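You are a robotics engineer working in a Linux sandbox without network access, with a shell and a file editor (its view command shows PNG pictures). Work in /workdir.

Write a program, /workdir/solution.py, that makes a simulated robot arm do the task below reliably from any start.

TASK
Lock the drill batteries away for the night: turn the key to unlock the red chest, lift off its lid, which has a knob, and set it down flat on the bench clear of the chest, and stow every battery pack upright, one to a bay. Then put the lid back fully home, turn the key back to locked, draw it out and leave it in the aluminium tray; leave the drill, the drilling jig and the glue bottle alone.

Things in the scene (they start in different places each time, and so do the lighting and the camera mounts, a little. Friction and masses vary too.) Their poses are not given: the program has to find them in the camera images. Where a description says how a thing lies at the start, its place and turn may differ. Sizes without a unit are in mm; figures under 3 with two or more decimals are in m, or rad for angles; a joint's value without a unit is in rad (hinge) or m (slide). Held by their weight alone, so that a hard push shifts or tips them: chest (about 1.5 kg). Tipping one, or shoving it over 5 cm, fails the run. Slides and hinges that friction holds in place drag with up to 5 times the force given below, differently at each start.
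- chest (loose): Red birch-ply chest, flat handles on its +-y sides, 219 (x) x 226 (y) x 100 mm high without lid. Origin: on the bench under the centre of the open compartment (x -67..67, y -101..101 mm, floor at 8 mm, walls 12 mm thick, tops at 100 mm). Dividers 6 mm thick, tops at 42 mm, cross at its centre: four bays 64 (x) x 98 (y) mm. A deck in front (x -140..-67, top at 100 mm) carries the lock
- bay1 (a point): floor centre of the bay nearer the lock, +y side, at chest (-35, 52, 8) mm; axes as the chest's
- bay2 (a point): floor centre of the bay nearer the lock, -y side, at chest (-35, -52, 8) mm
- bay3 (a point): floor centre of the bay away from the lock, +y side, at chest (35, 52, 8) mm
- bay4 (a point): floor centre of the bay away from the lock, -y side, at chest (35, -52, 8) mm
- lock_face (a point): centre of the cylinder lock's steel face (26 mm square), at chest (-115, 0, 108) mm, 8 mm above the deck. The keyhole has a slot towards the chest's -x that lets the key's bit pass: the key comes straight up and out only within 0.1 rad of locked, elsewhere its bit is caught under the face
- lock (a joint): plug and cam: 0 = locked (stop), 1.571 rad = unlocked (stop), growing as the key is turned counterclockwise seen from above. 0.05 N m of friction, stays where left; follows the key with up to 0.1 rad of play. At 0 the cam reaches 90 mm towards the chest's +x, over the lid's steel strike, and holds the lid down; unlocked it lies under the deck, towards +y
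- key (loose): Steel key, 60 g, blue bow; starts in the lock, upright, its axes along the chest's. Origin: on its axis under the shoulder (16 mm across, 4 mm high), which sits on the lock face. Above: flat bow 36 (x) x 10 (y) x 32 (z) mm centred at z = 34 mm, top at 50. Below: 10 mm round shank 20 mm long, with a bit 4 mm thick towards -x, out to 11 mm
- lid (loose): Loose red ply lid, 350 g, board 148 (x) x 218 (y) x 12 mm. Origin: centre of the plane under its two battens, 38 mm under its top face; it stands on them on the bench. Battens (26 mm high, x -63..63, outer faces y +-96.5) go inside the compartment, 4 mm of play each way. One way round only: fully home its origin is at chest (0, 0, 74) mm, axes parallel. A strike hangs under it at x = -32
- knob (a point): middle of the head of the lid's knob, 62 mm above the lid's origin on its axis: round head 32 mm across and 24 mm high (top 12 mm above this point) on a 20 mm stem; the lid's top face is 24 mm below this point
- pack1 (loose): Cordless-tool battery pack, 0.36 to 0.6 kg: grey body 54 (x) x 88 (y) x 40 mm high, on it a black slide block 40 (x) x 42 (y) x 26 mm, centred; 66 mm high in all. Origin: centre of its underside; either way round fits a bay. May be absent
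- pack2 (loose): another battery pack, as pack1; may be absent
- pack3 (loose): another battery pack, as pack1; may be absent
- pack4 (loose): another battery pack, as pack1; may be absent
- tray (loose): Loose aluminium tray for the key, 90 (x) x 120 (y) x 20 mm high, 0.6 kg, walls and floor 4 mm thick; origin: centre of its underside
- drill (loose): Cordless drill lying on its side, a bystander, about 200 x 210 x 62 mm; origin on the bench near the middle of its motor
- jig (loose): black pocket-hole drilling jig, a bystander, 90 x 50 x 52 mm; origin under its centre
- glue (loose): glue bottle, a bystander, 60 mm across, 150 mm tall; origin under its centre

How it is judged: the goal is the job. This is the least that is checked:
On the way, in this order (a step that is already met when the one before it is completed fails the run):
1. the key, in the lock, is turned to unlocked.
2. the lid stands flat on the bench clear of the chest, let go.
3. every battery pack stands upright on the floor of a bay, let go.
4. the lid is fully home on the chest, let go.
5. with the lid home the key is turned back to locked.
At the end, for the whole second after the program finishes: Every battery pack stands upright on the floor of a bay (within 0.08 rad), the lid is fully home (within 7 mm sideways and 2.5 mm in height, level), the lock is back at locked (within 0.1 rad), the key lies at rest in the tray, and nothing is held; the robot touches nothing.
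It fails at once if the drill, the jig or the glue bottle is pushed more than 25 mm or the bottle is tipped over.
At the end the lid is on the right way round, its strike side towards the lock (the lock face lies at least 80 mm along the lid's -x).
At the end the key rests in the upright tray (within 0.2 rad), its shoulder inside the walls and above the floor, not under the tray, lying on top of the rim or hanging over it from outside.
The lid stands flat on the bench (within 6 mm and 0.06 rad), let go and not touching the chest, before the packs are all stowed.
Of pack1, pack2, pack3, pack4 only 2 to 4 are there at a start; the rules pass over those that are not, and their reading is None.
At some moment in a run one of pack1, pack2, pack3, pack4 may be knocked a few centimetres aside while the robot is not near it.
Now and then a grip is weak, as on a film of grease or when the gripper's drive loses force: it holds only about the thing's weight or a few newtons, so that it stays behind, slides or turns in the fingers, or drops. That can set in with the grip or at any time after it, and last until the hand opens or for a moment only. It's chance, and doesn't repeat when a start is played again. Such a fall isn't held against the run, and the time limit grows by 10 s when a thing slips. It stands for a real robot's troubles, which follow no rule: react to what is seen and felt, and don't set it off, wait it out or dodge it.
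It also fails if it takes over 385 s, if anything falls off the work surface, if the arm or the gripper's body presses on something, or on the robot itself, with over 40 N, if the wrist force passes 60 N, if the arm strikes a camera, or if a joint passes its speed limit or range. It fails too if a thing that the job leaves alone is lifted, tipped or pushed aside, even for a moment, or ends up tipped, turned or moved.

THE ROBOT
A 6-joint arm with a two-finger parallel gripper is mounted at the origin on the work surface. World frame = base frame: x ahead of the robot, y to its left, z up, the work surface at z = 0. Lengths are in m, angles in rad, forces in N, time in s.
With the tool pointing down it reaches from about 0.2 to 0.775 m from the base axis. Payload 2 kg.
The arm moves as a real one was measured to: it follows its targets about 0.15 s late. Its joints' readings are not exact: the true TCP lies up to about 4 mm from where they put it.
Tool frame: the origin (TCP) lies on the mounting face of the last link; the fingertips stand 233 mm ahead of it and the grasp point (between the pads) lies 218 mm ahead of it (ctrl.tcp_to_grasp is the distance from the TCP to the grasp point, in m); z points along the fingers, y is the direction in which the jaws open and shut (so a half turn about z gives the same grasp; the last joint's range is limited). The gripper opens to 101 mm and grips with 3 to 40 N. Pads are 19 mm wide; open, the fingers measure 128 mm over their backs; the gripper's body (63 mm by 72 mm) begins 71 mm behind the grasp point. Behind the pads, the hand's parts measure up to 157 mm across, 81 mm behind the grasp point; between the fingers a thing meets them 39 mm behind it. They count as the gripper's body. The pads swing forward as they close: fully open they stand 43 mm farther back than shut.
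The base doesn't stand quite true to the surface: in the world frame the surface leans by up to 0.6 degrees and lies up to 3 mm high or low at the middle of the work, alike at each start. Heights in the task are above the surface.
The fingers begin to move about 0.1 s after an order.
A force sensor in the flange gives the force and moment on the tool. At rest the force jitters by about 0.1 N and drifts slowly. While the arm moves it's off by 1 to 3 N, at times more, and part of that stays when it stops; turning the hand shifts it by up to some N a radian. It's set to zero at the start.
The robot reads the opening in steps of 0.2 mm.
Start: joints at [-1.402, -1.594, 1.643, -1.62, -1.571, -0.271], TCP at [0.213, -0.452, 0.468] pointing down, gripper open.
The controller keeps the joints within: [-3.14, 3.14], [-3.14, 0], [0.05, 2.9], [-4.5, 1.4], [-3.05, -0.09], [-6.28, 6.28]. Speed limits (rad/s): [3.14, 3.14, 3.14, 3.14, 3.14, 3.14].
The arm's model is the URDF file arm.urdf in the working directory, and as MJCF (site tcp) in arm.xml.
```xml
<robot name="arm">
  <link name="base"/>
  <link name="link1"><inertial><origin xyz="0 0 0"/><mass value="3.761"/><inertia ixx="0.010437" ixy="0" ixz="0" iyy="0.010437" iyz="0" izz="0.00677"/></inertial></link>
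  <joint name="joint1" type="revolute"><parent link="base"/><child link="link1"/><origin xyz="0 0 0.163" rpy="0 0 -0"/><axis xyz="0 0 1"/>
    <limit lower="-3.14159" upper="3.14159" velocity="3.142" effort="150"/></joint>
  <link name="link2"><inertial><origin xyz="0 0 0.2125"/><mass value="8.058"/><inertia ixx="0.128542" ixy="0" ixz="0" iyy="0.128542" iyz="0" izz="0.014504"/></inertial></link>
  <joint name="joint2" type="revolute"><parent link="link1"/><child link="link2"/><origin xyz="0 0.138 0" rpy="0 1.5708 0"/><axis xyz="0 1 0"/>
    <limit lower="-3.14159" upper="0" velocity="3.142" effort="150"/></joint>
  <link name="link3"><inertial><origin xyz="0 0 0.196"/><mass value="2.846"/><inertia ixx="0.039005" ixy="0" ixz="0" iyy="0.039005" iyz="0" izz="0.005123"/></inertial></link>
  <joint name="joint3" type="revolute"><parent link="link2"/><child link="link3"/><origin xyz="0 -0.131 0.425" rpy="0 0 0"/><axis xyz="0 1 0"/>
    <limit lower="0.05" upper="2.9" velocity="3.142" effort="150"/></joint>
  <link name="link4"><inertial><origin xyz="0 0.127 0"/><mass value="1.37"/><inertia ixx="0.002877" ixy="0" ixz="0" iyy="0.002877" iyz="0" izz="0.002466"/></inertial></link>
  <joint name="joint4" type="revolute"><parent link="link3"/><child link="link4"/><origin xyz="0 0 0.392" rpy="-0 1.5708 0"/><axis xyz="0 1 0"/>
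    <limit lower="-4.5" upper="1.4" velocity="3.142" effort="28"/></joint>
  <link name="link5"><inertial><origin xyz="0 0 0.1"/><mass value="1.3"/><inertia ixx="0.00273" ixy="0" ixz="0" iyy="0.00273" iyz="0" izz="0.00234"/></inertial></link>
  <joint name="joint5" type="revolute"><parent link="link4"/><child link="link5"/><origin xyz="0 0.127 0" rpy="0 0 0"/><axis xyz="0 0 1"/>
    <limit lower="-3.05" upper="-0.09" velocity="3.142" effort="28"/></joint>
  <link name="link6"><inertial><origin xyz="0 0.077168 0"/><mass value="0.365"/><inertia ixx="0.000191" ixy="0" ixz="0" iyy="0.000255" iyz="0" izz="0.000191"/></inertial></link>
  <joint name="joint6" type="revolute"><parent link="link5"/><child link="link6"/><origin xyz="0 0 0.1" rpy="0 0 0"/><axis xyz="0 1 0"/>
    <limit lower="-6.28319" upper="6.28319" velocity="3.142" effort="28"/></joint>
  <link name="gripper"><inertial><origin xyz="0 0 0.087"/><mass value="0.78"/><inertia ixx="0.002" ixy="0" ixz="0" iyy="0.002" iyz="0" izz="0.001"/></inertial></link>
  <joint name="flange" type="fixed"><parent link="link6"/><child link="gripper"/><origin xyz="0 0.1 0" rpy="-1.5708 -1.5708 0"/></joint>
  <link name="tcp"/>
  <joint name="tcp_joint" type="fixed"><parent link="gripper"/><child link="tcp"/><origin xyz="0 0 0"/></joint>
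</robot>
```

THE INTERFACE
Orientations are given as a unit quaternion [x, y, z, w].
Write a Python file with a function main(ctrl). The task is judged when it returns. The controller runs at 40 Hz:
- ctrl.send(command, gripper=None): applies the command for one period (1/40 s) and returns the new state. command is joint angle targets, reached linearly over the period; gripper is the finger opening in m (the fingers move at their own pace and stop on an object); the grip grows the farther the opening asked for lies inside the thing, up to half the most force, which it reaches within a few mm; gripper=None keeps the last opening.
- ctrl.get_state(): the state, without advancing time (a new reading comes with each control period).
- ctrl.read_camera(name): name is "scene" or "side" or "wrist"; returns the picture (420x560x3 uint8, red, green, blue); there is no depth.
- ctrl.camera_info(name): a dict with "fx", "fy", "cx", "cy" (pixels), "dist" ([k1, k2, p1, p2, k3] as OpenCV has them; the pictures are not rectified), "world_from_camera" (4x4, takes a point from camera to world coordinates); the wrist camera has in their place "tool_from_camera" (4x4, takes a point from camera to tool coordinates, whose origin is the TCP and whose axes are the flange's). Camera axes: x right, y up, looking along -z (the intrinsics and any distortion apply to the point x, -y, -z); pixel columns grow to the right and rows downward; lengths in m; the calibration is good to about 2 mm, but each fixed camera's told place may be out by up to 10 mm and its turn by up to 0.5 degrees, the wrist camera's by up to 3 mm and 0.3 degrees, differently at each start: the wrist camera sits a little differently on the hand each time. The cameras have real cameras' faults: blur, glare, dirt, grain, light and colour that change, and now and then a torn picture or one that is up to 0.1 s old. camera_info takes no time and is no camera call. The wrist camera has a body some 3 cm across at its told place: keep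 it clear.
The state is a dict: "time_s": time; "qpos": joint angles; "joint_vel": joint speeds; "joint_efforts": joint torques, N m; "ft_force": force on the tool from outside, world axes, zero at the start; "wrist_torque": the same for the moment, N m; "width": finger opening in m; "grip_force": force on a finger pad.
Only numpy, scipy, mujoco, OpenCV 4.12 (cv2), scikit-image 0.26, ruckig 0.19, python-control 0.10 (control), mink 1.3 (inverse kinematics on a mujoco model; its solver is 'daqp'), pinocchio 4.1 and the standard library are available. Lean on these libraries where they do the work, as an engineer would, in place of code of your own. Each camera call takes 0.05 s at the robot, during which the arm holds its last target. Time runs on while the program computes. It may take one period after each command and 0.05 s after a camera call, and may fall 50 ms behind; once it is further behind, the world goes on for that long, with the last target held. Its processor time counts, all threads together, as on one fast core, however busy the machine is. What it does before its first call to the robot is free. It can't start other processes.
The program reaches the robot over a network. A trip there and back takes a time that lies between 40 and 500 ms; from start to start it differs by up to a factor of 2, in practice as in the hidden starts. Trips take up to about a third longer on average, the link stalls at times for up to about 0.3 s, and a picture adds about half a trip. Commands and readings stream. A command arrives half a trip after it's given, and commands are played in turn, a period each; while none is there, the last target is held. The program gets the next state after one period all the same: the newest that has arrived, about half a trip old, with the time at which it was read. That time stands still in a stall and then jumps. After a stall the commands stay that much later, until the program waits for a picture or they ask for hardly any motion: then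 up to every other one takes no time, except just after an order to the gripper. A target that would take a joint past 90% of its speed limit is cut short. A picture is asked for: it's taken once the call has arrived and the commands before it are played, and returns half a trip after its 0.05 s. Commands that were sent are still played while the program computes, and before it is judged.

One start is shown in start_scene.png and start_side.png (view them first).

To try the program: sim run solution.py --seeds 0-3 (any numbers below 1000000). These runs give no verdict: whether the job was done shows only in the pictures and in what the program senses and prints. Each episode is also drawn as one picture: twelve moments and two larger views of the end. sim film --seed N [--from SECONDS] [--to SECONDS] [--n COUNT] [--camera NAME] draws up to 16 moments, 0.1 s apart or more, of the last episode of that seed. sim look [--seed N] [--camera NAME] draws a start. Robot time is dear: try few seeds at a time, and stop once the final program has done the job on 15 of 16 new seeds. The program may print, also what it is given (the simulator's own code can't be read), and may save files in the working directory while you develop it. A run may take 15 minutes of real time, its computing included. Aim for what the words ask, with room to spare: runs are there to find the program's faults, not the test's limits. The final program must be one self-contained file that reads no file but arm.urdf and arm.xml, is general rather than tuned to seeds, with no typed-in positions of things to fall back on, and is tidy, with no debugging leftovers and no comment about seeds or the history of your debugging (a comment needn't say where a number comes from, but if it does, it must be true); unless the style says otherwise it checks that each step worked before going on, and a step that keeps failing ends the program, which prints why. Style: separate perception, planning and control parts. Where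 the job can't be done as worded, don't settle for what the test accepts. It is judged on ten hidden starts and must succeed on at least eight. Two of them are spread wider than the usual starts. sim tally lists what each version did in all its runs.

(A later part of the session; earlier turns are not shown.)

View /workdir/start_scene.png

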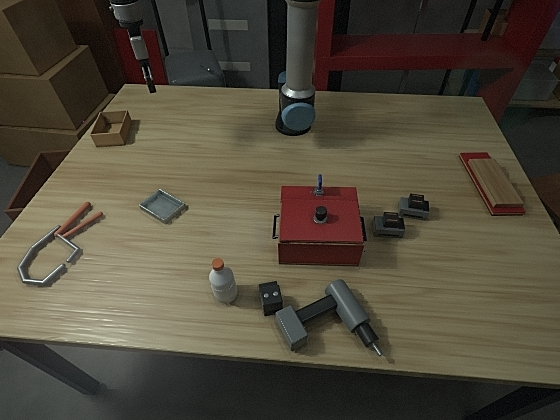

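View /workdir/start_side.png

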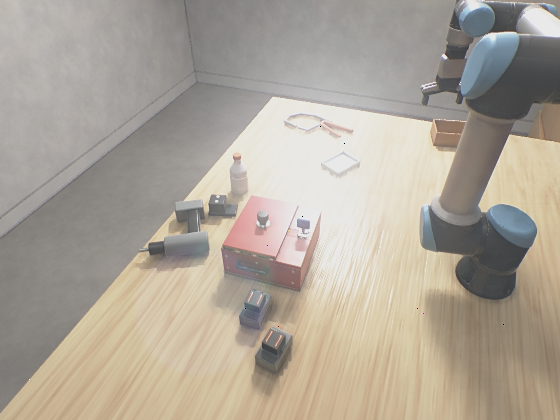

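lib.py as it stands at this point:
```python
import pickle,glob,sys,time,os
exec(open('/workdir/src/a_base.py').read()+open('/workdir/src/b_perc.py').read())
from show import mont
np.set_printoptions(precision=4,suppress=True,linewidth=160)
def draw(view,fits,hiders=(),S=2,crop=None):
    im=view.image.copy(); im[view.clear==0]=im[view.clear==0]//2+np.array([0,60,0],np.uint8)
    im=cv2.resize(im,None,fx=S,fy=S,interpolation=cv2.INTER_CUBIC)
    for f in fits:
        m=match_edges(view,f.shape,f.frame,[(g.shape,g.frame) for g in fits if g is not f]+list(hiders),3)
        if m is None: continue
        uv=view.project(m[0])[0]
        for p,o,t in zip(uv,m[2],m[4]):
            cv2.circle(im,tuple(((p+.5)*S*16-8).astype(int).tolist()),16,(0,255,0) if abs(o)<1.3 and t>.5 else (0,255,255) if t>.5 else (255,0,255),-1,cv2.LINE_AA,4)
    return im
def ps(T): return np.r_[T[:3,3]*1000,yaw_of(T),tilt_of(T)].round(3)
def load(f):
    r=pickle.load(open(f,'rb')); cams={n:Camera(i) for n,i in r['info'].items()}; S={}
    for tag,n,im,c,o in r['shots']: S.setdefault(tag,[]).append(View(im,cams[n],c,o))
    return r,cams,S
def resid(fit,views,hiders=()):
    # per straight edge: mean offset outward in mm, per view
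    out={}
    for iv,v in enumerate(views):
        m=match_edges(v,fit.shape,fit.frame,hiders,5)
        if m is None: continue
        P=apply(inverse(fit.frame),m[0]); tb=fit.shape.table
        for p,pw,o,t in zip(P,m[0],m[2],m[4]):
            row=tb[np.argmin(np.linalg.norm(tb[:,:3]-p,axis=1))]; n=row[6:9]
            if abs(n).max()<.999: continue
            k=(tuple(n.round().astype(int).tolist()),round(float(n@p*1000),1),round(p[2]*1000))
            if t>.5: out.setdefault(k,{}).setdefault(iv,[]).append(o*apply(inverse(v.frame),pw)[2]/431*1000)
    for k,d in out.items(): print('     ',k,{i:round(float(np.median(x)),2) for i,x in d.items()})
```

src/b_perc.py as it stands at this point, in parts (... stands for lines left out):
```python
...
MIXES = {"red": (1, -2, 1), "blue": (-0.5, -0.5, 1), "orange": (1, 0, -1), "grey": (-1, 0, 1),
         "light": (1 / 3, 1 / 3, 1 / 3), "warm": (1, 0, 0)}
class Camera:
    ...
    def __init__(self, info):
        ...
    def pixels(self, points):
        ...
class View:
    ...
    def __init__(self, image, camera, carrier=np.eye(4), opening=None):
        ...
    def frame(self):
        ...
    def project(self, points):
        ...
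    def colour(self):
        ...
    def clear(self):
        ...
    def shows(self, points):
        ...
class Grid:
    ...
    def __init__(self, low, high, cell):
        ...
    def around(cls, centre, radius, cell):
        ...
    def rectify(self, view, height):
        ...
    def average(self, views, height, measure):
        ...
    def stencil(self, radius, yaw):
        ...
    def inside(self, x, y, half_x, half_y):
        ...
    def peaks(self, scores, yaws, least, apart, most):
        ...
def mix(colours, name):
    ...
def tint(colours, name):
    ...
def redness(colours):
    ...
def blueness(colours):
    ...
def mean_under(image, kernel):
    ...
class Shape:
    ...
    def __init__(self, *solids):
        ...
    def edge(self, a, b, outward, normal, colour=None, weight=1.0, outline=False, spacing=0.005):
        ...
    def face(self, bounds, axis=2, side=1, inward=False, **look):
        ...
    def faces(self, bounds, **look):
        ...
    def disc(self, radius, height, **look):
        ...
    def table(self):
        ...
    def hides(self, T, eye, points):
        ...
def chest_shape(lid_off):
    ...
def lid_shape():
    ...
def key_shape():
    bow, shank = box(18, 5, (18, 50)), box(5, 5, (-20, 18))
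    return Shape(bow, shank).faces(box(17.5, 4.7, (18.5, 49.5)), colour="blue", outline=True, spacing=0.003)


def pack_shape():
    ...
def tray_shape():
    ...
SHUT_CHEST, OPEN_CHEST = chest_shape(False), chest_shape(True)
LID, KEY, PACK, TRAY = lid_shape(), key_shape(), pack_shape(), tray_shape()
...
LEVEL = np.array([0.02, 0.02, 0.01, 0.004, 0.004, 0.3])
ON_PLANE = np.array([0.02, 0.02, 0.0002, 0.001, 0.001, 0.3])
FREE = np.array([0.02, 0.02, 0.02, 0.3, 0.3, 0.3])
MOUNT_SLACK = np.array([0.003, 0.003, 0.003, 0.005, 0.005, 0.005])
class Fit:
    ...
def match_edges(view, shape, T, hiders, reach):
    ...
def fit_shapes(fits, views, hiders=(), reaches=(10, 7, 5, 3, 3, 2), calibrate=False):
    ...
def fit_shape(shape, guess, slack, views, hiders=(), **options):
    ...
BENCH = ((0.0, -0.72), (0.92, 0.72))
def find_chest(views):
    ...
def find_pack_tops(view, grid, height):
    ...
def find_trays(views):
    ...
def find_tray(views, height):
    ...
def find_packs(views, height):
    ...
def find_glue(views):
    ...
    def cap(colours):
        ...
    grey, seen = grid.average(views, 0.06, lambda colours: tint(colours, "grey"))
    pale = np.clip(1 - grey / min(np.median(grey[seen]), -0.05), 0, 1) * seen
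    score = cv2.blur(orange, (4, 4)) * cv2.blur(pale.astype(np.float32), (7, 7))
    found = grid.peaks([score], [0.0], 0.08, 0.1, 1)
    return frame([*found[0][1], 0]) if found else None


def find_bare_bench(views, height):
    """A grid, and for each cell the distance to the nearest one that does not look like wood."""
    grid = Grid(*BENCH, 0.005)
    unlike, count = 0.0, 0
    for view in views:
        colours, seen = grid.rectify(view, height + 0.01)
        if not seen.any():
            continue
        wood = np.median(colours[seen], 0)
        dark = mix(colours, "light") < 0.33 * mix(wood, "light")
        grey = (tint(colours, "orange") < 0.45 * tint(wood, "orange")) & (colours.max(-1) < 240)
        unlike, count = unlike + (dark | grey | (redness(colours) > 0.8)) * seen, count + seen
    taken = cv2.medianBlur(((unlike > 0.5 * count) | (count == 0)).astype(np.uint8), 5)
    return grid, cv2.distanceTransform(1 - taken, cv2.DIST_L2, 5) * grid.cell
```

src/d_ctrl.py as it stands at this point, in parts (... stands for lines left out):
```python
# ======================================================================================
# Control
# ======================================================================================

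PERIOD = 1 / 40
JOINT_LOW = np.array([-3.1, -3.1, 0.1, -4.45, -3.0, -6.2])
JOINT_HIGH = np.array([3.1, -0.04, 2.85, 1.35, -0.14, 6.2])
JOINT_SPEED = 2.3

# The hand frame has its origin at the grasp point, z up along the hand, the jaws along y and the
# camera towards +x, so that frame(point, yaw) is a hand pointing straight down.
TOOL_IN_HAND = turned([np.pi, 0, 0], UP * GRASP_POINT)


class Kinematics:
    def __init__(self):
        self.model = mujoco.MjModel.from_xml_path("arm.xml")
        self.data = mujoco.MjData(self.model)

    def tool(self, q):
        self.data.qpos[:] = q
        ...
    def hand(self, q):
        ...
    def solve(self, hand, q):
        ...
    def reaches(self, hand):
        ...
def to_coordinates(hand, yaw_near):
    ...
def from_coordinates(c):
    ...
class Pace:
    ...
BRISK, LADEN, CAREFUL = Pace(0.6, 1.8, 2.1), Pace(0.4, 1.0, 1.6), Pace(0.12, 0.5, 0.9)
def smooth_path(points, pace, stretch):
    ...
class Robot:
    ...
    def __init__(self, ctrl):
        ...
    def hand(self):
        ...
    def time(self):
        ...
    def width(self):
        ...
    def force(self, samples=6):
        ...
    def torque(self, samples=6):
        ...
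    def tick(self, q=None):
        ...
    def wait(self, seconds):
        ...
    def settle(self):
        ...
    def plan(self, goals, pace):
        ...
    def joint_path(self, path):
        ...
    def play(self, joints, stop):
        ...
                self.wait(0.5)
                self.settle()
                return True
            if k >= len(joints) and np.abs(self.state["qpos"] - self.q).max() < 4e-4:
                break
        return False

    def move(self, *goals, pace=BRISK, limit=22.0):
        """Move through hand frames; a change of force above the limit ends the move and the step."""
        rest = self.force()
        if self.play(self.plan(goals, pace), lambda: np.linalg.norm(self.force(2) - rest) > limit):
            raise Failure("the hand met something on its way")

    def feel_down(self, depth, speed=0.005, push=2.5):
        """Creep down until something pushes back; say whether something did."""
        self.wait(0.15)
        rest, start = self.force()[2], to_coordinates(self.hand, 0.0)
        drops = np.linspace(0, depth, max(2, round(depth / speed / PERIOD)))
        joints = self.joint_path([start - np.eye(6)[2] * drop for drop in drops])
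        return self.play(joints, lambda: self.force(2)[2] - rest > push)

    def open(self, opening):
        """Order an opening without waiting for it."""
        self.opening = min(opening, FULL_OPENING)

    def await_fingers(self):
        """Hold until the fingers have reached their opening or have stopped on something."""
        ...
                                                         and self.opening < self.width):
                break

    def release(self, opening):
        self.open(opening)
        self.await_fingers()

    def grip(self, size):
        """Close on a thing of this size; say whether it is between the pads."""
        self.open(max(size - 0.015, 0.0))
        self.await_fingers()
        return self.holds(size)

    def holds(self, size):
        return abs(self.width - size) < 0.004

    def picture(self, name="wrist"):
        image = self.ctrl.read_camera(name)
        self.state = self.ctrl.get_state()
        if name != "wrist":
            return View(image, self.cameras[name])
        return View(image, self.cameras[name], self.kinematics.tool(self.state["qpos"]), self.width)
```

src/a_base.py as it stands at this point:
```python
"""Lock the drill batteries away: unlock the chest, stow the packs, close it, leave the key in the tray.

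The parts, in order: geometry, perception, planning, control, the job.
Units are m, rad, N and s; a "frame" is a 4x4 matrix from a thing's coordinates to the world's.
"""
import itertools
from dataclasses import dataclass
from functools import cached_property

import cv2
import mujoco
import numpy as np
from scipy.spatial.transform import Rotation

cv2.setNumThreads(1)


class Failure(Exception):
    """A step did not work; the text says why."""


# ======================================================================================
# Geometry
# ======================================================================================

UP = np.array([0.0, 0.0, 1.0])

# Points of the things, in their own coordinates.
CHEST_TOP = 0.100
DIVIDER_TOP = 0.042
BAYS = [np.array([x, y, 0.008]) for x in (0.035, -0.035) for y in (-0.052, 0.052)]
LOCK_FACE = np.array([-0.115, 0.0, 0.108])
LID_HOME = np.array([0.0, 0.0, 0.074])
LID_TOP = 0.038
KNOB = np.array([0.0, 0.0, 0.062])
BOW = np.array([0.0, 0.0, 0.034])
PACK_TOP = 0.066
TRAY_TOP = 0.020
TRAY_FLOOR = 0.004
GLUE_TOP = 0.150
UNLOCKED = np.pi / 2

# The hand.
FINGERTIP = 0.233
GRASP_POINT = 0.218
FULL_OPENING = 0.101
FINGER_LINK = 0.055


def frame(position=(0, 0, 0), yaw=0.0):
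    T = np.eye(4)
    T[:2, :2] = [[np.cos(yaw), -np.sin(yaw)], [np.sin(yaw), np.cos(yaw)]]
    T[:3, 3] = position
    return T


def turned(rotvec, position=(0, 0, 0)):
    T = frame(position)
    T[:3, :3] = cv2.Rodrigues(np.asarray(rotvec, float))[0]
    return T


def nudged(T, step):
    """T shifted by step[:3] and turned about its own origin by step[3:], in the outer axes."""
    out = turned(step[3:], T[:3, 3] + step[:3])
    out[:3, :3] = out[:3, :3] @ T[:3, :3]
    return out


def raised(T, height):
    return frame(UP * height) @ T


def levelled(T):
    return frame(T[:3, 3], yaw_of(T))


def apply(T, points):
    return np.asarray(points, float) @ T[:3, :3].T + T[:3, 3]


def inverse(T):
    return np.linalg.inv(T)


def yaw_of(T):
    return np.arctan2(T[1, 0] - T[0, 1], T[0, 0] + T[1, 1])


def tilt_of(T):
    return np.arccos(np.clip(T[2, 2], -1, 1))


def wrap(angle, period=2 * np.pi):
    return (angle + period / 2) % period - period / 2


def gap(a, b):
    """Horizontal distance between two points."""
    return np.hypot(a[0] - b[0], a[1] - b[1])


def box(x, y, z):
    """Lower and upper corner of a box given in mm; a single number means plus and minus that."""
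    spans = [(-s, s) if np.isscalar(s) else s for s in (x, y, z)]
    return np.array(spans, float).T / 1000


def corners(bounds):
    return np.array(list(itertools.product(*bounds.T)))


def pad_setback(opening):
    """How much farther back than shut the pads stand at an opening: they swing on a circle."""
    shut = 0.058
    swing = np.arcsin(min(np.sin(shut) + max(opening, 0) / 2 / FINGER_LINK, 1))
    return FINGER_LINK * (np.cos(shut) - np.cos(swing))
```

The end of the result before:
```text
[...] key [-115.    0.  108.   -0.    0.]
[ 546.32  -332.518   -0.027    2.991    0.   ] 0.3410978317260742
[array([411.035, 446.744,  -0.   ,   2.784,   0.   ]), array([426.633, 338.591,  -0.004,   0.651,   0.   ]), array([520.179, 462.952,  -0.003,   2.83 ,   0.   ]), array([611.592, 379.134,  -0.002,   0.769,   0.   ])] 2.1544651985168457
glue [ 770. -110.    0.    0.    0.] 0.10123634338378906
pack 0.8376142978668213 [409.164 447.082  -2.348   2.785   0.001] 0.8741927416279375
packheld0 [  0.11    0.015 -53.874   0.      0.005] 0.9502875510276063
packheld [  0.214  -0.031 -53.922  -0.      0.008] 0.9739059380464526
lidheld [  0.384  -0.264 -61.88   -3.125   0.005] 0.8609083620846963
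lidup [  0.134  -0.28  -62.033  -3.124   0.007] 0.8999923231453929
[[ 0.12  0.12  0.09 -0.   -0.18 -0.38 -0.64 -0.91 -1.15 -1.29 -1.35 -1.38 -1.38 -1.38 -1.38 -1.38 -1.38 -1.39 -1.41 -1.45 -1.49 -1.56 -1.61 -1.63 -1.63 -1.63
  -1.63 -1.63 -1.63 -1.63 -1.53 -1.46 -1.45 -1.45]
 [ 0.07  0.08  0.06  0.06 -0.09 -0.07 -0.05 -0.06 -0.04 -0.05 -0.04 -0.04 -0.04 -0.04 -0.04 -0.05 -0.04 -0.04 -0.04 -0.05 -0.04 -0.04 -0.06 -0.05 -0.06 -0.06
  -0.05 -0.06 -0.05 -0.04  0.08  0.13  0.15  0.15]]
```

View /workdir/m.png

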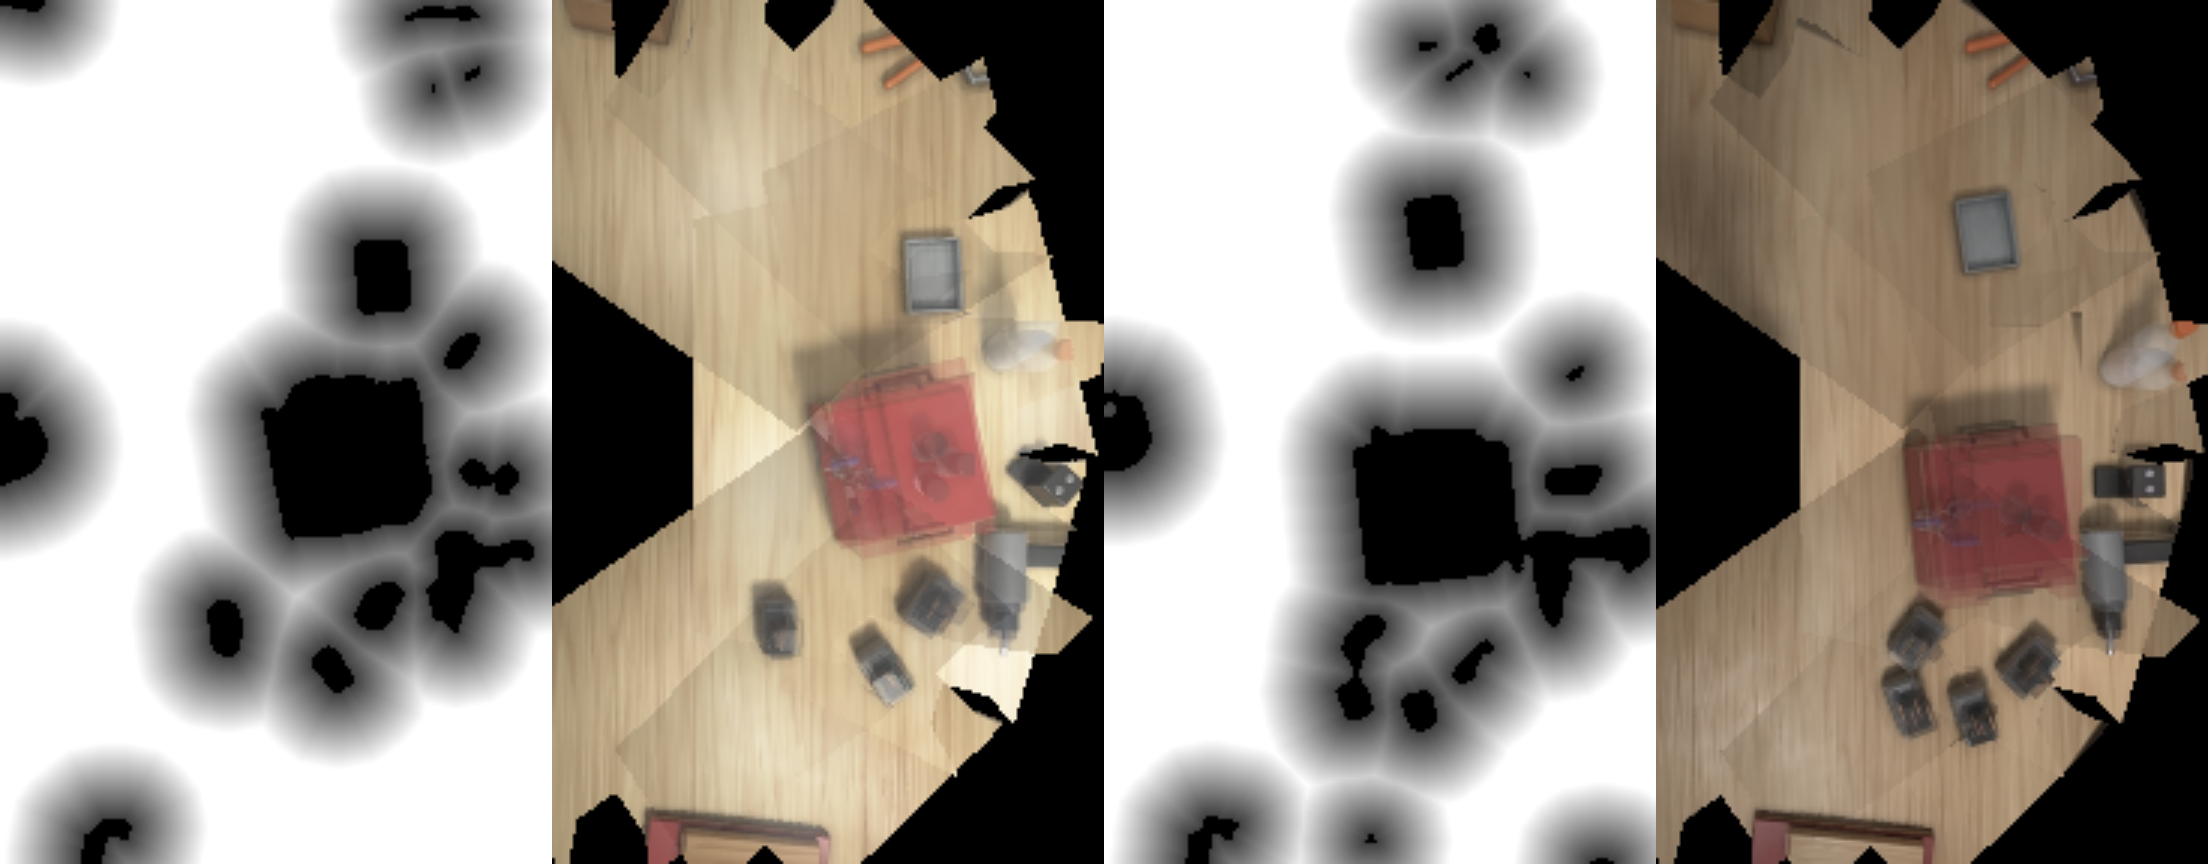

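```bash
cd /workdir; python - <<'E'
s=open('src/b_perc.py').read()
s=s.replace('''    bow, shank = box(18, 5, (18, 50)), box(5, 5, (-20, 18))
    return Shape(bow, shank).faces(box(17.5, 4.7, (18.5, 49.5)), colour="blue", outline=True, spacing=0.003)''','''    bow, shank = box(17.5, 4.7, (18.5, 49.5)), box(4, 4, (-20, 18))
    return Shape(bow, shank).faces(bow, colour="blue", outline=True, spacing=0.003)''')
s+='''def best_fit(shape, guesses, slack, views, hiders=(), enough=0.8, **options):
    """The best supported of the fits from several guesses; stops at one that is good enough."""
    best = None
    for guess in guesses:
        fit = fit_shape(shape, guess, slack, views, hiders, **options)
        if best is None or fit.support > best.support:
            best = fit
        if best.support > enough:
            break
    return best


def measure_key_angle(view, chest, expected):
    """The angle of the key in the lock, or None if no key stands there."""
    slack = np.array([0.0015, 0.0015, 0.001, 0.001, 0.001, 0.4])
    angles = sorted(np.linspace(0, UNLOCKED, 7), key=lambda angle: abs(angle - expected))
    fit = best_fit(KEY, [chest @ frame(LOCK_FACE, angle) for angle in angles], slack, [view], enough=0.7)
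    return wrap(yaw_of(fit.frame) - yaw_of(chest)) if fit.support > 0.4 else None


def measure_in_hand(view, shape, expected):
    """Where a held thing is in the hand's frame, or None. The pads leave it free to slide and swing."""
    view = View(view.image, view.camera, TOOL_IN_HAND, view.opening)
    spin = 0.3 if shape is LID else 0.005
    slack = np.array([0.01, 0.02, 0.01, 0.005, 0.3, spin])
    guesses = [turned([0, swing, twist], [0, 0, -slide]) @ expected
               for swing in (0, 0.15, -0.15, 0.35, -0.35) for slide in (0, 0.007, 0.014)
               for twist in ((0, 0.2, -0.2) if shape is LID and not swing else (0,))]
    fit = best_fit(shape, guesses, slack, [view], enough=0.7, reaches=(14, 9, 6, 4, 3, 2))
    return fit.frame if fit.support > 0.5 else None


'''
open('src/b_perc.py','w').write(s)
s=open('src/d_ctrl.py').read()
a=s.index('# The hand frame has'); b=s.index('class Kinematics')
blk=s[a:b]; s=s[:a].rstrip()+'\n\n\n'+s[b:]
t=open('src/a_base.py').read()+blk; open('src/a_base.py','w').write(t)
a=s.index('    def move(self'); b=s.index('    def open(self')
s=s[:a]+'''    def move(self, *goals, pace=BRISK, limit=22.0, gripping=False):
        """Move through hand frames. A change of force above the limit ends the move and the step."""
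        rest = self.force()

        def stop():
            return np.linalg.norm(self.force(2) - rest) > limit or (gripping and not self.gripping)

        if self.play(self.plan(goals, pace), stop):
            lost = gripping and not self.gripping
            raise Failure("it slipped out of the fingers" if lost else "the hand met something on its way")

    def travel(self, goal):
        """Move the empty hand up, across above everything on the bench, and down."""
        start, goals = self.hand, []
        if gap(start[:, 3], goal[:, 3]) > 0.02 or abs(wrap(yaw_of(start) - yaw_of(goal))) > 0.4:
            over_start, over_goal = (raised(T, max(0.0, CRUISE_HEIGHT - T[2, 3])) for T in (start, goal))
            goals += [over_start] * bool(start[2, 3] < CRUISE_HEIGHT - 0.001)
            goals += detour_round_base(over_start, over_goal)
            goals += [over_goal] * bool(goal[2, 3] < CRUISE_HEIGHT - 0.001)
        self.move(*goals, goal)

    def feel(self, legs, push=3.0):
        """Go down (or up) by legs of (depth, speed) until something resists; say whether it did."""
        rest, start = self.force()[2], to_coordinates(self.hand, 0.0)
        depths = [0.0]
        for depth, speed in legs:
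            steps = max(1, round(abs(depth) / speed / PERIOD))
            depths += list(depths[-1] + np.linspace(0, depth, steps + 1)[1:])
        depths = np.convolve(np.pad(depths, 4, "edge"), np.ones(5) / 5, "valid")
        joints = self.joint_path([start - np.eye(6)[2] * depth for depth in depths])
        return self.play(joints, lambda: (self.force(2)[2] - rest) * np.sign(depths[-1]) > push)

'''+s[b:]
a=s.index('    def grip(self'); b=s.index('    def picture')
s=s[:a]+'''    def grip(self, size):
        """Close on a thing of this size; let go again and fail if the grip is not what it should be."""
        before = self.opening
        self.open(max(size - 0.012, 0.0))
        self.await_fingers()
        width, force = self.width, self.state["grip_force"]
        if abs(width - size) > 0.004 or force < 8:
            self.release(before)
            raise Failure(f"a poor grip: {1000 * width:.0f} mm wide, {force:.0f} N")

    def ease(self):
        """Grip lightly, so that the thing gives way in the fingers if it is set down too hard."""
        self.open(self.width - EASED_SQUEEZE)

    @property
    def gripping(self):
        return self.state["grip_force"] > 0.3 or self.width > self.opening + 0.002

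'''+s[b:]
s=s.replace('JOINT_SPEED = 2.3\n','JOINT_SPEED = 2.3\nCRUISE_HEIGHT = 0.2\nEASED_SQUEEZE = 0.0012\n')
open('src/d_ctrl.py','w').write(s)
E
cat > src/c_plan.py <<'E'
# ======================================================================================
# Planning
# ======================================================================================

# Obstacles are (frame, boxes); these are the boxes that are not those of the edge models.
HANDLES = [box((-85, 25), (113, 143), (40, 90)), box((-85, 25), (-143, -113), (40, 90))]
KEY_IN_LOCK = box((-135, -95), 20, (100, 158))
CHEST_BLOCK = box((-140, 79), 113, (0, 100))
PACK_BLOCK = box(27, 44, (0, 66))
LID_BLOCKS = [box((-72, 76), 109, (0, 38)), box(16, 16, (38, 74))]
TRAY_BLOCK = box(45, 60, (0, 20))
GLUE_BLOCK = box(40, 40, (0, 150))
ARM_BASE = box(110, 110, (0, 400))


def surface_points(boxes, spacing=0.015):
    points = []
    for low, high in boxes:
        axes = [np.linspace(a, b, 2 + int((b - a) / spacing)) for a, b in zip(low, high)]
        block = np.array(list(itertools.product(*axes)))
        points.append(block[(np.isclose(block, low) | np.isclose(block, high)).any(1)])
    return np.vstack(points)


def hand_points(opening):
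    """Points on the fingers, their knuckles, the body, the camera and the wrist, in the hand frame."""
    half, tip = 500 * opening, 1000 * (GRASP_POINT - FINGERTIP + pad_setback(opening))
    side = surface_points([box(9.5, (half, half + 13.5), (tip, tip + 34)),
                           box(14, (half + 10, half + 28), (tip + 50, tip + 66))], 0.01)
    rest = surface_points([box(32, 36, (71, 218)), box((60, 100), (-8, 32), (138, 178)),
                           box(48, 48, (218, 360))], 0.025)
    return np.vstack([side, side * [1, -1, 1], rest])


def distances(points, obstacles):
    """Signed distance from each point to the nearest obstacle."""
    least = np.full(points.shape[:-1], np.inf)
    for T, boxes in obstacles:
        local = apply(inverse(T), points)
        for low, high in boxes:
            beyond = np.abs(local - (low + high) / 2) - (high - low) / 2
            signed = np.linalg.norm(np.maximum(beyond, 0), axis=-1) + np.minimum(beyond.max(-1), 0)
            least = np.minimum(least, signed)
    return least


def look_pose(target, yaw, height, aside=0.0):
    """The hand, `height` above the target, with the target in the clear part of the wrist picture."""
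    return frame(target[:3], yaw) @ frame([0.3 * height - 0.03, aside, height])


def survey_poses(inner, outer):
    """Poses that look outwards over the near and the far bench, at these azimuths in degrees."""
    stops = [(0.32, azimuth, 0.44) for azimuth in inner] + [(0.53, azimuth, 0.39) for azimuth in outer]
    return [frame(yaw=np.radians(azimuth)) @ frame([radius, 0, height], np.pi)
            for radius, azimuth, height in stops]


def nearer_half_turn(grasp, hand):
    return grasp if abs(wrap(yaw_of(grasp) - yaw_of(hand))) <= np.pi / 2 else grasp @ frame(yaw=np.pi)


def between(start, goal, share):
    """The frame a share of the way from one to another."""
    turn = cv2.Rodrigues(goal[:3, :3] @ start[:3, :3].T)[0].ravel()
    return nudged(start, share * np.append(goal[:3, 3] - start[:3, 3], turn))


def detour_round_base(start, goal):
    """No waypoint, or one that keeps a straight move from passing close to the arm's own axis."""
    middle = between(start, goal, 0.5)
    radius = np.hypot(*middle[:2, 3])
    if radius > 0.85 * min(np.hypot(*start[:2, 3]), np.hypot(*goal[:2, 3]), 0.36):
        return []
    middle[:2, 3] *= 0.36 / radius
    return [middle]


def plan_carry(start, goal, points, obstacles, vias, floor, margin=0.018):
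    """Waypoints from a hand frame to one above the goal: low, short, and clear of the obstacles.

    `points` outline the hand and its load, in the hand frame; `vias` are places it may pass by."""
    def radius(T):
        return np.hypot(*T[:2, 3])

    lowest = min(apply(T, points)[:, 2].min() - T[2, 3] for T in (start, goal))
    options = []
    for via in [None, *vias]:
        stops = [start, goal]
        if via is not None:
            first, second = gap(start[:, 3], via), gap(via, goal[:, 3])
            stops.insert(1, between(start, goal, first / (first + second + 1e-9)))
            stops[1][:2, 3] = via[:2]
        length = sum(gap(a[:, 3], b[:, 3]) for a, b in zip(stops, stops[1:]))
        for height in floor + margin - lowest + np.arange(0.001, 0.2, 0.01):
            if height > max(start[2, 3], goal[2, 3]) - 0.001 or height > CRUISE_HEIGHT + 0.05:
                options.append((length + 4 * height, [raised(T, height - T[2, 3]) for T in stops]))
    for _, route in sorted(options, key=lambda option: option[0]):
        passed = (between(a, b, share) for a, b in zip(route, route[1:])
                  for share in np.linspace(1, 0, 2 + int(gap(a[:, 3], b[:, 3]) / 0.025)))
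        if all(radius(T) > 0.22 and distances(apply(T, points), obstacles).min() > margin for T in passed):
            return route
    raise Failure("there is no clear way to carry it")


def choose_spot(outline, yaw, near, bare_bench, obstacles, room):
    """The place closest to `near` where the outline lies on bare bench with `room` all round."""
    grid, free = bare_bench
    spots = grid.xy[::4, ::4].reshape(-1, 2)
    radius = np.linalg.norm(spots, axis=1)
    spots = spots[(radius > 0.31) & (radius < 0.66) & (spots[:, 0] > 0.12)]
    points = spots[:, None] + apply(frame(yaw=yaw), outline)[:, :2]
    cells = np.clip(np.round((points - grid.low) / grid.cell), 0, np.array(free.shape[::-1]) - 1).astype(int)
    points = np.concatenate([points, np.full((*points.shape[:2], 1), 0.01)], -1)
    clearance = np.minimum(free[cells[..., 1], cells[..., 0]] - 0.01, distances(points, obstacles)).min(1)
    best = np.argmin(np.linalg.norm(spots - near[:2], axis=1) + 10 * np.maximum(room - clearance, 0))
    if clearance[best] < 0.02:
        raise Failure("there is no free place on the bench")
    return frame([*spots[best], 0], yaw)


def choose_bay(empty, packs_left, pack_in_chest_frame):
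    """Use the bays on the pack's side, and of those the farthest first: none is carried over another."""
    side = np.sign(pack_in_chest_frame[1]) or 1.0
    ranked = sorted(empty, key=lambda k: (-side * BAYS[k][1], -BAYS[k][0]))
    return ranked[:max(packs_left, 1)][-1] if packs_left > 2 or len(empty) > 2 else ranked[-1]


def key_release_poses(tray):
    """Key frames just above the tray's floor, leaning so that the key topples along the tray."""
    return [tray @ frame(yaw=way * np.pi / 2) @ turned([0, lean, 0], [-0.031, 0, TRAY_FLOOR + 0.010])
            @ frame(UP * 0.020) for lean in (0.75, 0.55, 0.35) for way in (1, -1)]


E
cat > src/e_job.py <<'E'
# ======================================================================================
# The job
# ======================================================================================

TRIES = 5
CHEST_MIDDLE = np.array([-0.03, 0.0, CHEST_TOP])
CREEP = 0.0025


@dataclass
class Load:
    """A thing in the hand: its shape, its outline, and its frame in the hand's."""
    shape: Shape
    blocks: list
    size: float
    in_hand: np.ndarray


class Job:
    """What is known of the scene, and the steps that change it."""

    def __init__(self, robot):
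        self.robot = robot
        self.chest = self.lid = self.key = self.tray = self.glue = self.bare_bench = None
        self.packs, self.pack_count, self.stowed = [], 0, {}
        self.lid_on = self.key_in_lock = True
        self.key_angle = 0.0
        self.lost_at = None

    def run(self):
        self.attempt("survey the bench", self.survey)
        self.attempt("measure the chest", self.calibrate)
        self.attempt("unlock the chest", lambda: self.turn_key(UNLOCKED))
        self.attempt("set the lid aside", self.set_lid_aside)
        while self.attempt("look for packs to stow", self.packs_remain):
            self.attempt("stow a pack", self.stow_pack)
        self.attempt("put the lid home", self.put_lid_home)
        self.attempt("lock the chest", lambda: self.turn_key(0.0))
        self.attempt("leave the key in the tray", self.leave_key)

    def attempt(self, what, step):
        for _ in range(TRIES):
            try:
                result = step()
                print(f"{self.robot.time:5.1f} s  done: {what}")
                return result
            except Failure as failure:
                reason = failure
                print(f"{self.robot.time:5.1f} s  failed to {what}: {reason}")
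                self.back_off()
        raise Failure(f"could not {what} in {TRIES} tries: {reason}")

    def back_off(self):
        """Put down whatever is still held, right where it is, and draw the hand up."""
        robot = self.robot
        if robot.gripping:
            robot.ease()
            robot.wait(0.5)
            robot.feel([(max(robot.hand[2, 3] - self.floor - 0.02, 0.002), 0.012)])
            robot.release(robot.width + 0.008)
        self.withdraw()

    def withdraw(self):
        """Draw the hand back along its own axis, then stand it upright above everything."""
        hand = self.robot.hand
        back = hand @ frame(UP * 0.07) if tilt_of(hand) > 0.05 else hand
        up = raised(back, max(CRUISE_HEIGHT - back[2, 3], 0.0))
        self.robot.move(back, up, levelled(up), limit=35.0)

    # ---- knowledge of the scene ------------------------------------------------------

    @property
    def floor(self):
        return 0.0 if self.chest is None else self.chest[2, 3]

    def obstacles(self, but=None, hollow=False):
        chest = list(OPEN_CHEST.solids) if hollow else [CHEST_BLOCK]
        things = [(self.chest, chest + HANDLES + [KEY_IN_LOCK] * (self.key_in_lock and but is not KEY)),
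                  (self.tray, TRAY.solids if hollow else [TRAY_BLOCK]), (np.eye(4), [ARM_BASE])]
        things += [(pack, PACK.solids) for pack in [*self.packs, *self.stowed.values()]]
        things += [(self.lid, LID_BLOCKS)] * (but is not LID)
        return things + [(self.glue, [GLUE_BLOCK])] * (self.glue is not None)

    def look(self, hand):
        self.robot.travel(hand)
        return self.robot.picture()

    def look_twice(self, target, yaw, height):
        """Two pictures from places side by side, which between them show how high things are."""
        first = nearer_half_turn(frame(yaw=yaw), self.robot.hand)
        self.robot.open(FULL_OPENING)
        return [self.look(look_pose(target, yaw_of(first), height, aside)) for aside in (-0.04, 0.04)]

    def survey(self):
        fixed = [self.robot.picture(name) for name in ("scene", "side")]
        views = [self.look(hand) for hand in survey_poses((-55, 0, 55), (45, 15, -15, -45))]
        guess = find_chest(views + fixed)
        chest, lid = fit_shapes([Fit(SHUT_CHEST, guess, LEVEL), Fit(LID, guess @ frame(LID_HOME), LEVEL)],
                                views, reaches=(14, 10, 7, 5, 3, 2))
        self.chest, self.lid = levelled(chest.frame), levelled(lid.frame)
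        self.tray = find_tray(views, self.floor)
        self.packs = find_packs(views, self.floor)
        self.pack_count = min(len(self.packs), len(BAYS))
        self.glue = find_glue(views + fixed)
        self.bare_bench = find_bare_bench(views + fixed, self.floor)

    def calibrate(self):
        """See the chest from all four sides: that fixes both it and the wrist camera's mount."""
        first = round(wrap(yaw_of(self.robot.hand) - yaw_of(self.chest)) / (np.pi / 2))
        views = [self.look(look_pose(apply(self.chest, CHEST_MIDDLE),
                                     yaw_of(self.chest) + (first + k) * np.pi / 2, 0.2)) for k in range(4)]
        fits = fit_shapes([Fit(SHUT_CHEST, self.chest, LEVEL), Fit(LID, self.lid, LEVEL)], views,
                          reaches=(14, 10, 7, 5, 3, 3, 2), calibrate=True)
        if min(fit.support for fit in fits) < 0.5:
            self.survey()
            raise Failure("the chest's edges do not match the pictures")
        self.chest, self.lid = (levelled(fit.frame) for fit in fits)

    def follow_chest(self, views):
        """Update the chest's place, which a turn of the key or a touch may have changed a little."""
        shape = SHUT_CHEST if self.lid_on else OPEN_CHEST
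        hiders = [(LID, self.lid)] if self.lid_on else [(PACK, pack) for pack in self.stowed.values()]
        guesses = [self.chest @ frame([x, y, 0]) for x in (0, 0.012, -0.012) for y in (0, 0.012, -0.012)]
        fit = best_fit(shape, guesses, ON_PLANE, views, hiders, enough=0.6)
        if fit.support < 0.4:
            raise Failure("the chest's edges do not match the picture")
        self.chest = levelled(fit.frame)

    # ---- picking up and setting down -------------------------------------------------

    def pick(self, shape, blocks, thing, grasp, size, opening):
        """Grip a thing, lift it a little and see that it came along."""
        robot = self.robot
        robot.open(opening)
        robot.travel(grasp @ frame(UP * 0.05))
        robot.await_fingers()
        robot.move(grasp, pace=CAREFUL, limit=8.0)
        robot.grip(size)
        load = Load(shape, blocks, size, inverse(grasp) @ thing)
        robot.move(raised(grasp, 0.012), pace=CAREFUL, gripping=True)
        if self.inspect(load):
            raise Failure("it slid in the fingers")
        return load

    def inspect(self, load):
        """Look at the load, note where it now is in the hand, and say whether it has slipped."""
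        seen = measure_in_hand(self.robot.picture(), load.shape, load.in_hand)
        if seen is None:
            seen = measure_in_hand(self.robot.picture(), load.shape, load.in_hand)
        if not self.robot.gripping:
            raise Failure("it slipped out of the fingers")
        if seen is None:
            raise Failure("it is not to be made out in the hand")
        change = inverse(load.in_hand) @ seen
        turn = np.linalg.norm(cv2.Rodrigues(change[:3, :3])[0])
        slipped = np.linalg.norm(change[:3, 3]) > 0.004 or turn > 0.05
        if slipped:
            load.in_hand = seen
        return slipped

    def carry(self, load, goal):
        """Bring the load to a place above its goal frame."""
        vias = [apply(self.chest, [x, y, 0]) for x in (0.0, 0.04) for y in (0.16, -0.16)]
        points = np.vstack([apply(load.in_hand, surface_points(load.blocks, 0.025)), hand_points(load.size)])
        route = plan_carry(self.robot.hand, goal @ inverse(load.in_hand), points,
                           self.obstacles(but=load.shape), vias, self.floor)
        self.robot.move(*route, pace=LADEN, gripping=True)

    def set_down(self, load, goal, ledges=(), doubt=0.003):
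        """Lower the load onto its goal and let go. It goes slowly where it could catch on a ledge.

        Ledges are heights above the goal; `doubt` is how far off the goal's own height may be."""
        robot = self.robot
        for _ in range(3):
            if not self.inspect(load):
                break
            height = (robot.hand @ load.in_hand)[2, 3] - goal[2, 3]
            clear = max(height, max(ledges, default=0.0) + 0.012)
            robot.move(raised(goal, clear) @ inverse(load.in_hand), pace=CAREFUL, gripping=True)
        else:
            raise Failure("it keeps sliding in the fingers")
        robot.ease()
        height, legs = (robot.hand @ load.in_hand)[2, 3] - goal[2, 3], []
        for ledge in ledges:
            legs += [(height - ledge - 0.004, 0.05), (0.008, 0.01)]
            height = ledge - 0.004
        legs += [(height - doubt - 0.004, 0.05), (0.004, 0.012), (2 * doubt + 0.002, CREEP)]
        touched = robot.feel(legs)
        short = (robot.hand @ load.in_hand)[2, 3] - goal[2, 3]
        if touched and short > doubt + 0.004 and ledges and robot.gripping:
            robot.open(load.size - 0.012)
            robot.move(raised(robot.hand, max(ledges) + 0.02 - short), pace=CAREFUL, gripping=True)
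            return False
        robot.release(load.size + 0.007)
        return True

    def insert(self, load, goal, ledges):
        """Set the load down into the chest; if it catches, try again a little to one side."""
        for shift in ([0, 0], [0.003, 0], [-0.003, 0], [0, 0.003], [0, -0.003]):
            aim = goal @ frame([*shift, 0])
            if any(shift):
                print(f"{self.robot.time:5.1f} s  it caught on the way in")
                height = (self.robot.hand @ load.in_hand)[2, 3] - goal[2, 3]
                self.robot.move(raised(aim, height) @ inverse(load.in_hand), pace=CAREFUL, gripping=True)
            if self.set_down(load, aim, ledges):
                return
        raise Failure("it does not go in")

    # ---- the key ---------------------------------------------------------------------

    def see_key_in_lock(self):
        """Look at the lock from above; returns the grasp on the key's bow."""
        robot = self.robot
        over = nearer_half_turn(self.chest @ frame(LOCK_FACE + BOW + UP * 0.08, self.key_angle), robot.hand)
        robot.open(0.04)
        view = self.look(over)
        self.follow_chest([view])
        angle = measure_key_angle(view, self.chest, self.key_angle)
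        if angle is None:
            raise Failure("the key is not to be seen in the lock")
        self.key_angle = angle
        return nearer_half_turn(self.chest @ frame(LOCK_FACE + BOW, angle), robot.hand)

    def turn_key(self, goal):
        """Turn the key on past the goal, so that the lock is at its stop despite the play."""
        robot = self.robot
        way = 1 if goal == UNLOCKED else -1
        grasp = self.see_key_in_lock()
        robot.move(raised(grasp, 0.035), grasp, pace=CAREFUL, limit=8.0)
        robot.grip(0.010)
        robot.move(grasp @ frame(yaw=goal + way * 0.3 - self.key_angle), pace=CAREFUL)
        self.key_angle = goal
        robot.release(0.04)
        self.see_key_in_lock()
        print("KEY", self.key_angle)
        if way * (self.key_angle - goal) < -0.02:
            raise Failure(f"the key stands at {self.key_angle:.2f} rad")

    def draw_key(self):
        robot = self.robot
        self.see_key_in_lock()
        grasp = nearer_half_turn(self.chest @ frame(LOCK_FACE + BOW), robot.hand)
        robot.move(raised(grasp, 0.035), grasp, pace=CAREFUL, limit=8.0)
        robot.grip(0.010)
        if robot.feel([(-0.004, 0.004), (-0.032, 0.03)], push=7.0):
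            robot.move(grasp, pace=CAREFUL)
            robot.release(0.04)
            self.turn_key(0.0)
            raise Failure("the key was caught in the lock")
        self.key_in_lock = False
        return Load(KEY, KEY.solids, 0.010, inverse(grasp) @ self.chest @ frame(LOCK_FACE))

    def leave_key(self):
        robot = self.robot
        tray = fit_shape(TRAY, self.tray, LEVEL, self.look_twice(self.tray[:3, 3], yaw_of(robot.hand), 0.2))
        print("TRAY", tray.support, (tray.frame - self.tray)[:3, 3])
        self.tray = levelled(tray.frame)
        load = self.draw_key()
        obstacles = self.obstacles(but=KEY, hollow=True)
        options = []
        for goal, flip in itertools.product(key_release_poses(self.tray), (0, np.pi)):
            goal = goal @ frame(yaw=flip)
            hand = goal @ inverse(load.in_hand)
            room = distances(apply(hand, hand_points(0.03)), obstacles).min()
            if room > 0.008 and robot.kinematics.reaches(raised(hand, 0.15)) and robot.kinematics.reaches(hand):
                options.append((tilt_of(hand) + 0.2 * hand[2, 0], goal))
        goal = max(options, key=lambda option: option[0])[1]
        self.carry(load, goal)
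        robot.ease()
        robot.feel([((robot.hand @ load.in_hand)[2, 3] - goal[2, 3] - 0.008, 0.08), (0.008, 0.01)])
        robot.release(0.04)
        self.withdraw()
        self.look_twice(self.tray[:3, 3], yaw_of(robot.hand), 0.2)

    # ---- the lid ---------------------------------------------------------------------

    def see_lid(self):
        views = self.look_twice(apply(self.lid, UP * LID_TOP), yaw_of(self.lid), 0.17)
        fit = fit_shape(LID, self.lid, FREE, views, reaches=(14, 10, 7, 5, 3, 2))
        print("LID", fit.support, (fit.frame - self.lid)[:3, 3], tilt_of(fit.frame))
        if fit.support < 0.6:
            raise Failure("lid lost")
        self.lid = fit.frame
        return views

    def pick_lid(self):
        lid = self.lid if tilt_of(self.lid) > 0.04 else levelled(self.lid)
        grasp = nearer_half_turn(lid @ frame(KNOB - UP * 0.004), self.robot.hand)
        return self.pick(LID, LID_BLOCKS, lid, grasp, 0.032, 0.052)

    def lid_is_aside(self):
        outline = apply(self.lid, surface_points(LID_BLOCKS[:1]))
        return (tilt_of(self.lid) < 0.04 and abs(self.lid[2, 3] - self.floor) < 0.008
                and distances(outline, [(self.chest, [CHEST_BLOCK, *HANDLES])]).min() > 0.015)

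    def lid_is_home(self):
        offset = inverse(self.chest @ frame(LID_HOME)) @ self.lid
        return (np.abs(offset[:2, 3]).max() < 0.0055 and abs(offset[2, 3]) < 0.004
                and tilt_of(offset) < 0.03 and abs(yaw_of(offset)) < 0.1)

    def set_lid_aside(self):
        self.see_lid()
        if not self.lid_is_aside():
            near_packs = [(pack, [box(70, 80, (0, 66))]) for pack in self.packs]
            spot = choose_spot(surface_points([box(76, 109, 0)], 0.03), yaw_of(self.chest), self.chest[:3, 3],
                               self.bare_bench, self.obstacles(but=LID) + near_packs, 0.06)
            spot = raised(spot, self.floor)
            load = self.pick_lid()
            self.lid_on = False
            self.carry(load, spot)
            self.set_down(load, spot, doubt=0.004)
            self.lid = self.robot.hand @ load.in_hand
            self.see_lid()
        self.lid_on = False
        if not self.lid_is_aside():
            raise Failure("the lid does not stand flat and clear of the chest")

    def put_lid_home(self):
        self.see_lid()
        if not self.lid_is_home():
            load = self.pick_lid()
            home = self.chest @ frame(LID_HOME)
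            self.carry(load, home)
            self.insert(load, home, [CHEST_TOP - LID_HOME[2]])
            self.lid, self.lid_on = home, True
            self.follow_chest(self.see_lid())
        if not self.lid_is_home():
            raise Failure("the lid is not fully home")
        self.lid_on = True

    # ---- the packs -------------------------------------------------------------------

    def see_bays(self):
        """Look into the chest and note which bays have a pack standing in them."""
        yaw = yaw_of(nearer_half_turn(self.chest, self.robot.hand))
        self.withdraw()
        self.robot.open(FULL_OPENING)
        view = self.look(look_pose(apply(self.chest, [-0.01, 0, CHEST_TOP]), yaw, 0.17))
        self.follow_chest([view])
        self.stowed = {}
        slack = np.array([0.005, 0.005, 0.001, 0.02, 0.02, 0.1])
        for k, bay in enumerate(BAYS):
            fit = fit_shape(PACK, self.chest @ frame(bay), slack, [view], [(OPEN_CHEST, self.chest)])
            print("BAY", k, round(fit.support, 2), np.round(1000 * (apply(inverse(self.chest), fit.frame[:3, 3]) - bay), 1), round(tilt_of(fit.frame), 3))
            if fit.support > 0.55:
                self.stowed[k] = fit.frame

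    def packs_remain(self):
        self.see_bays()
        if len(self.stowed) < len(BAYS) and not self.packs:
            views = [self.look(hand) for hand in survey_poses((), (-30, 0, 30, 58)) + survey_poses((40, -10), ())]
            self.packs = [pack for pack in find_packs(views, self.floor)
                          if distances(pack[None, :3, 3], [(self.chest, [CHEST_BLOCK])])[0] > 0.01]
        self.pack_count = min(max(self.pack_count, len(self.stowed) + len(self.packs)), len(BAYS))
        return len(self.stowed) < self.pack_count

    def stow_pack(self):
        robot = self.robot
        expected = min(self.packs, key=lambda pack: gap(pack[:, 3], self.chest[:, 3]))
        grasp = nearer_half_turn(expected @ frame(UP * 0.054), robot.hand)
        robot.open(0.062)
        first = self.look(raised(grasp, 0.18) @ frame([0.02, 0.07, 0]))
        found = find_pack_tops(first, Grid.around(expected[:3, 3], 0.12, 0.0015), self.floor + PACK_TOP)
        guess = min((T for _, T in found), key=lambda T: gap(T[:, 3], expected[:, 3]))
        guess = fit_shape(PACK, guess, ON_PLANE, [first]).frame
        second = self.look(nearer_half_turn(levelled(guess) @ frame(UP * 0.14), robot.hand))
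        fit = fit_shape(PACK, guess, LEVEL, [first, second])
        pack = levelled(fit.frame)
        print("PACK", fit.support, (pack - expected)[:3, 3])
        self.packs = [other for other in self.packs if other is not expected]
        empty = [k for k in range(len(BAYS)) if k not in self.stowed]
        bay = BAYS[choose_bay(empty, self.pack_count - len(self.stowed), apply(inverse(self.chest), pack[:3, 3]))]
        grasp = nearer_half_turn(pack @ frame(UP * 0.054), robot.hand)
        load = self.pick(PACK, PACK.solids, pack, grasp, 0.042, 0.062)
        goal = nearer_half_turn(self.chest @ frame(bay * [1, 0.98, 1]), pack)
        self.carry(load, goal)
        self.insert(load, goal, [CHEST_TOP - bay[2], DIVIDER_TOP - bay[2]])


def main(ctrl):
    try:
        Job(Robot(ctrl)).run()
    except Failure as failure:
        print(f"Stopped: {failure}")
E
cat > harness.py <<'E'


# ---------------- development harness
import pickle, traceback
_main = main
def main(ctrl):
    np.set_printoptions(precision=4, suppress=True, linewidth=160)
    log={'info':{n:ctrl.camera_info(n) for n in ('scene','side','wrist')},'shots':[],'tr':[],'know':[]}
    pic,tick,init=Robot.picture,Robot.tick,Job.__init__; J=[]
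    def i2(self,r): init(self,r); J.append(self)
    def p2(self,name='wrist'):
        v=pic(self,name); log['shots'].append((round(self.time,1),name,v.image,v.carrier,v.opening)); log['mount']=self.cameras['wrist'].mount
        log['know'].append({k:(x.copy() if hasattr(x,'copy') else x) for k,x in vars(J[0]).items() if k not in('robot','bare_bench')}); return v
    def t2(self,q=None):
        tick(self,q); s=self.state; log['tr'].append([s['time_s'],*self.forces[-1],*self.torques[-1],s['width'],s['grip_force'],*s['qpos'],*self.q,self.opening])
    Robot.picture,Robot.tick,Job.__init__=p2,t2,i2
    if 'inject' in globals(): inject()
    try: _main(ctrl)
    except Exception: traceback.print_exc(file=__import__('sys').stdout)
    finally:
        name='data/j_%d.pkl'%int(log['info']['scene']['world_from_camera'][0,3]*1e6); log['tr']=np.array(log['tr'])
        pickle.dump(log,open(name,'wb')); print(name)
E
cat > build.sh <<'E'
cat src/a_base.py src/b_perc.py src/c_plan.py src/d_ctrl.py src/e_job.py > solution.py; cat solution.py harness.py > dev.py
E
sh build.sh; time sim run dev.py --seeds 0,1
```

```text
seed 0: ran (80.69 s, 2.8 s of it while the program computed)
  peaks (forces smoothed over 0.04 s; joint_speed as a share of its limit): {'wrist_N': 15.59, 'joint_speed': 0.67}
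  printed:
     16.6 s  done: survey the bench
     29.4 s  done: measure the chest
    KEY 1.4835347355858213
     42.5 s  failed to unlock the chest: the key stands at 1.48 rad
    KEY 1.493723831426216
     51.6 s  failed to unlock the chest: the key stands at 1.49 rad
    KEY 1.48368420596666
     60.5 s  failed to unlock the chest: the key stands at 1.48 rad
    KEY 1.4857616317797966
     69.4 s  failed to unlock the chest: the key stands at 1.49 rad
    KEY 1.4889905203318605
     78.7 s  failed to unlock the chest: the key stands at 1.49 rad
    Stopped: could not unlock the chest in 5 tries: the key stands at 1.49 rad
    data/j_1202431.pkl
seed 1: ran (78.79 s, 2.84 s of it while the program computed)
  peaks (forces smoothed over 0.04 s; joint_speed as a share of its limit): {'wrist_N': 12.78, 'joint_speed': 0.66}
  printed:
     17.2 s  done: survey the bench
     29.3 s  done: measure the chest
     35.8 s  failed to unlock the chest: a poor grip: 15 mm wide, 14 N
    KEY 1.5024898035917742
     49.1 s  failed to unlock the chest: the key stands at 1.50 rad
    KEY 1.5291511383394898
     58.4 s  failed to unlock the chest: the key stands at 1.53 rad
    KEY 1.5050984255440145
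     67.7 s  failed to unlock the chest: the key stands at 1.51 rad
    KEY 1.5046963502338393
     76.9 s  failed to unlock the chest: the key stands at 1.50 rad
    Stopped: could not unlock the chest in 5 tries: the key stands at 1.50 rad
    data/j_1188327.pkl
seed 0 drawn, picture: /workdir/pics/film_11_0.png
seed 1 drawn, picture: /workdir/pics/film_11_1.png
2 run

real	1m44.086s
user	0m0.049s
sys	0m0.017s
```

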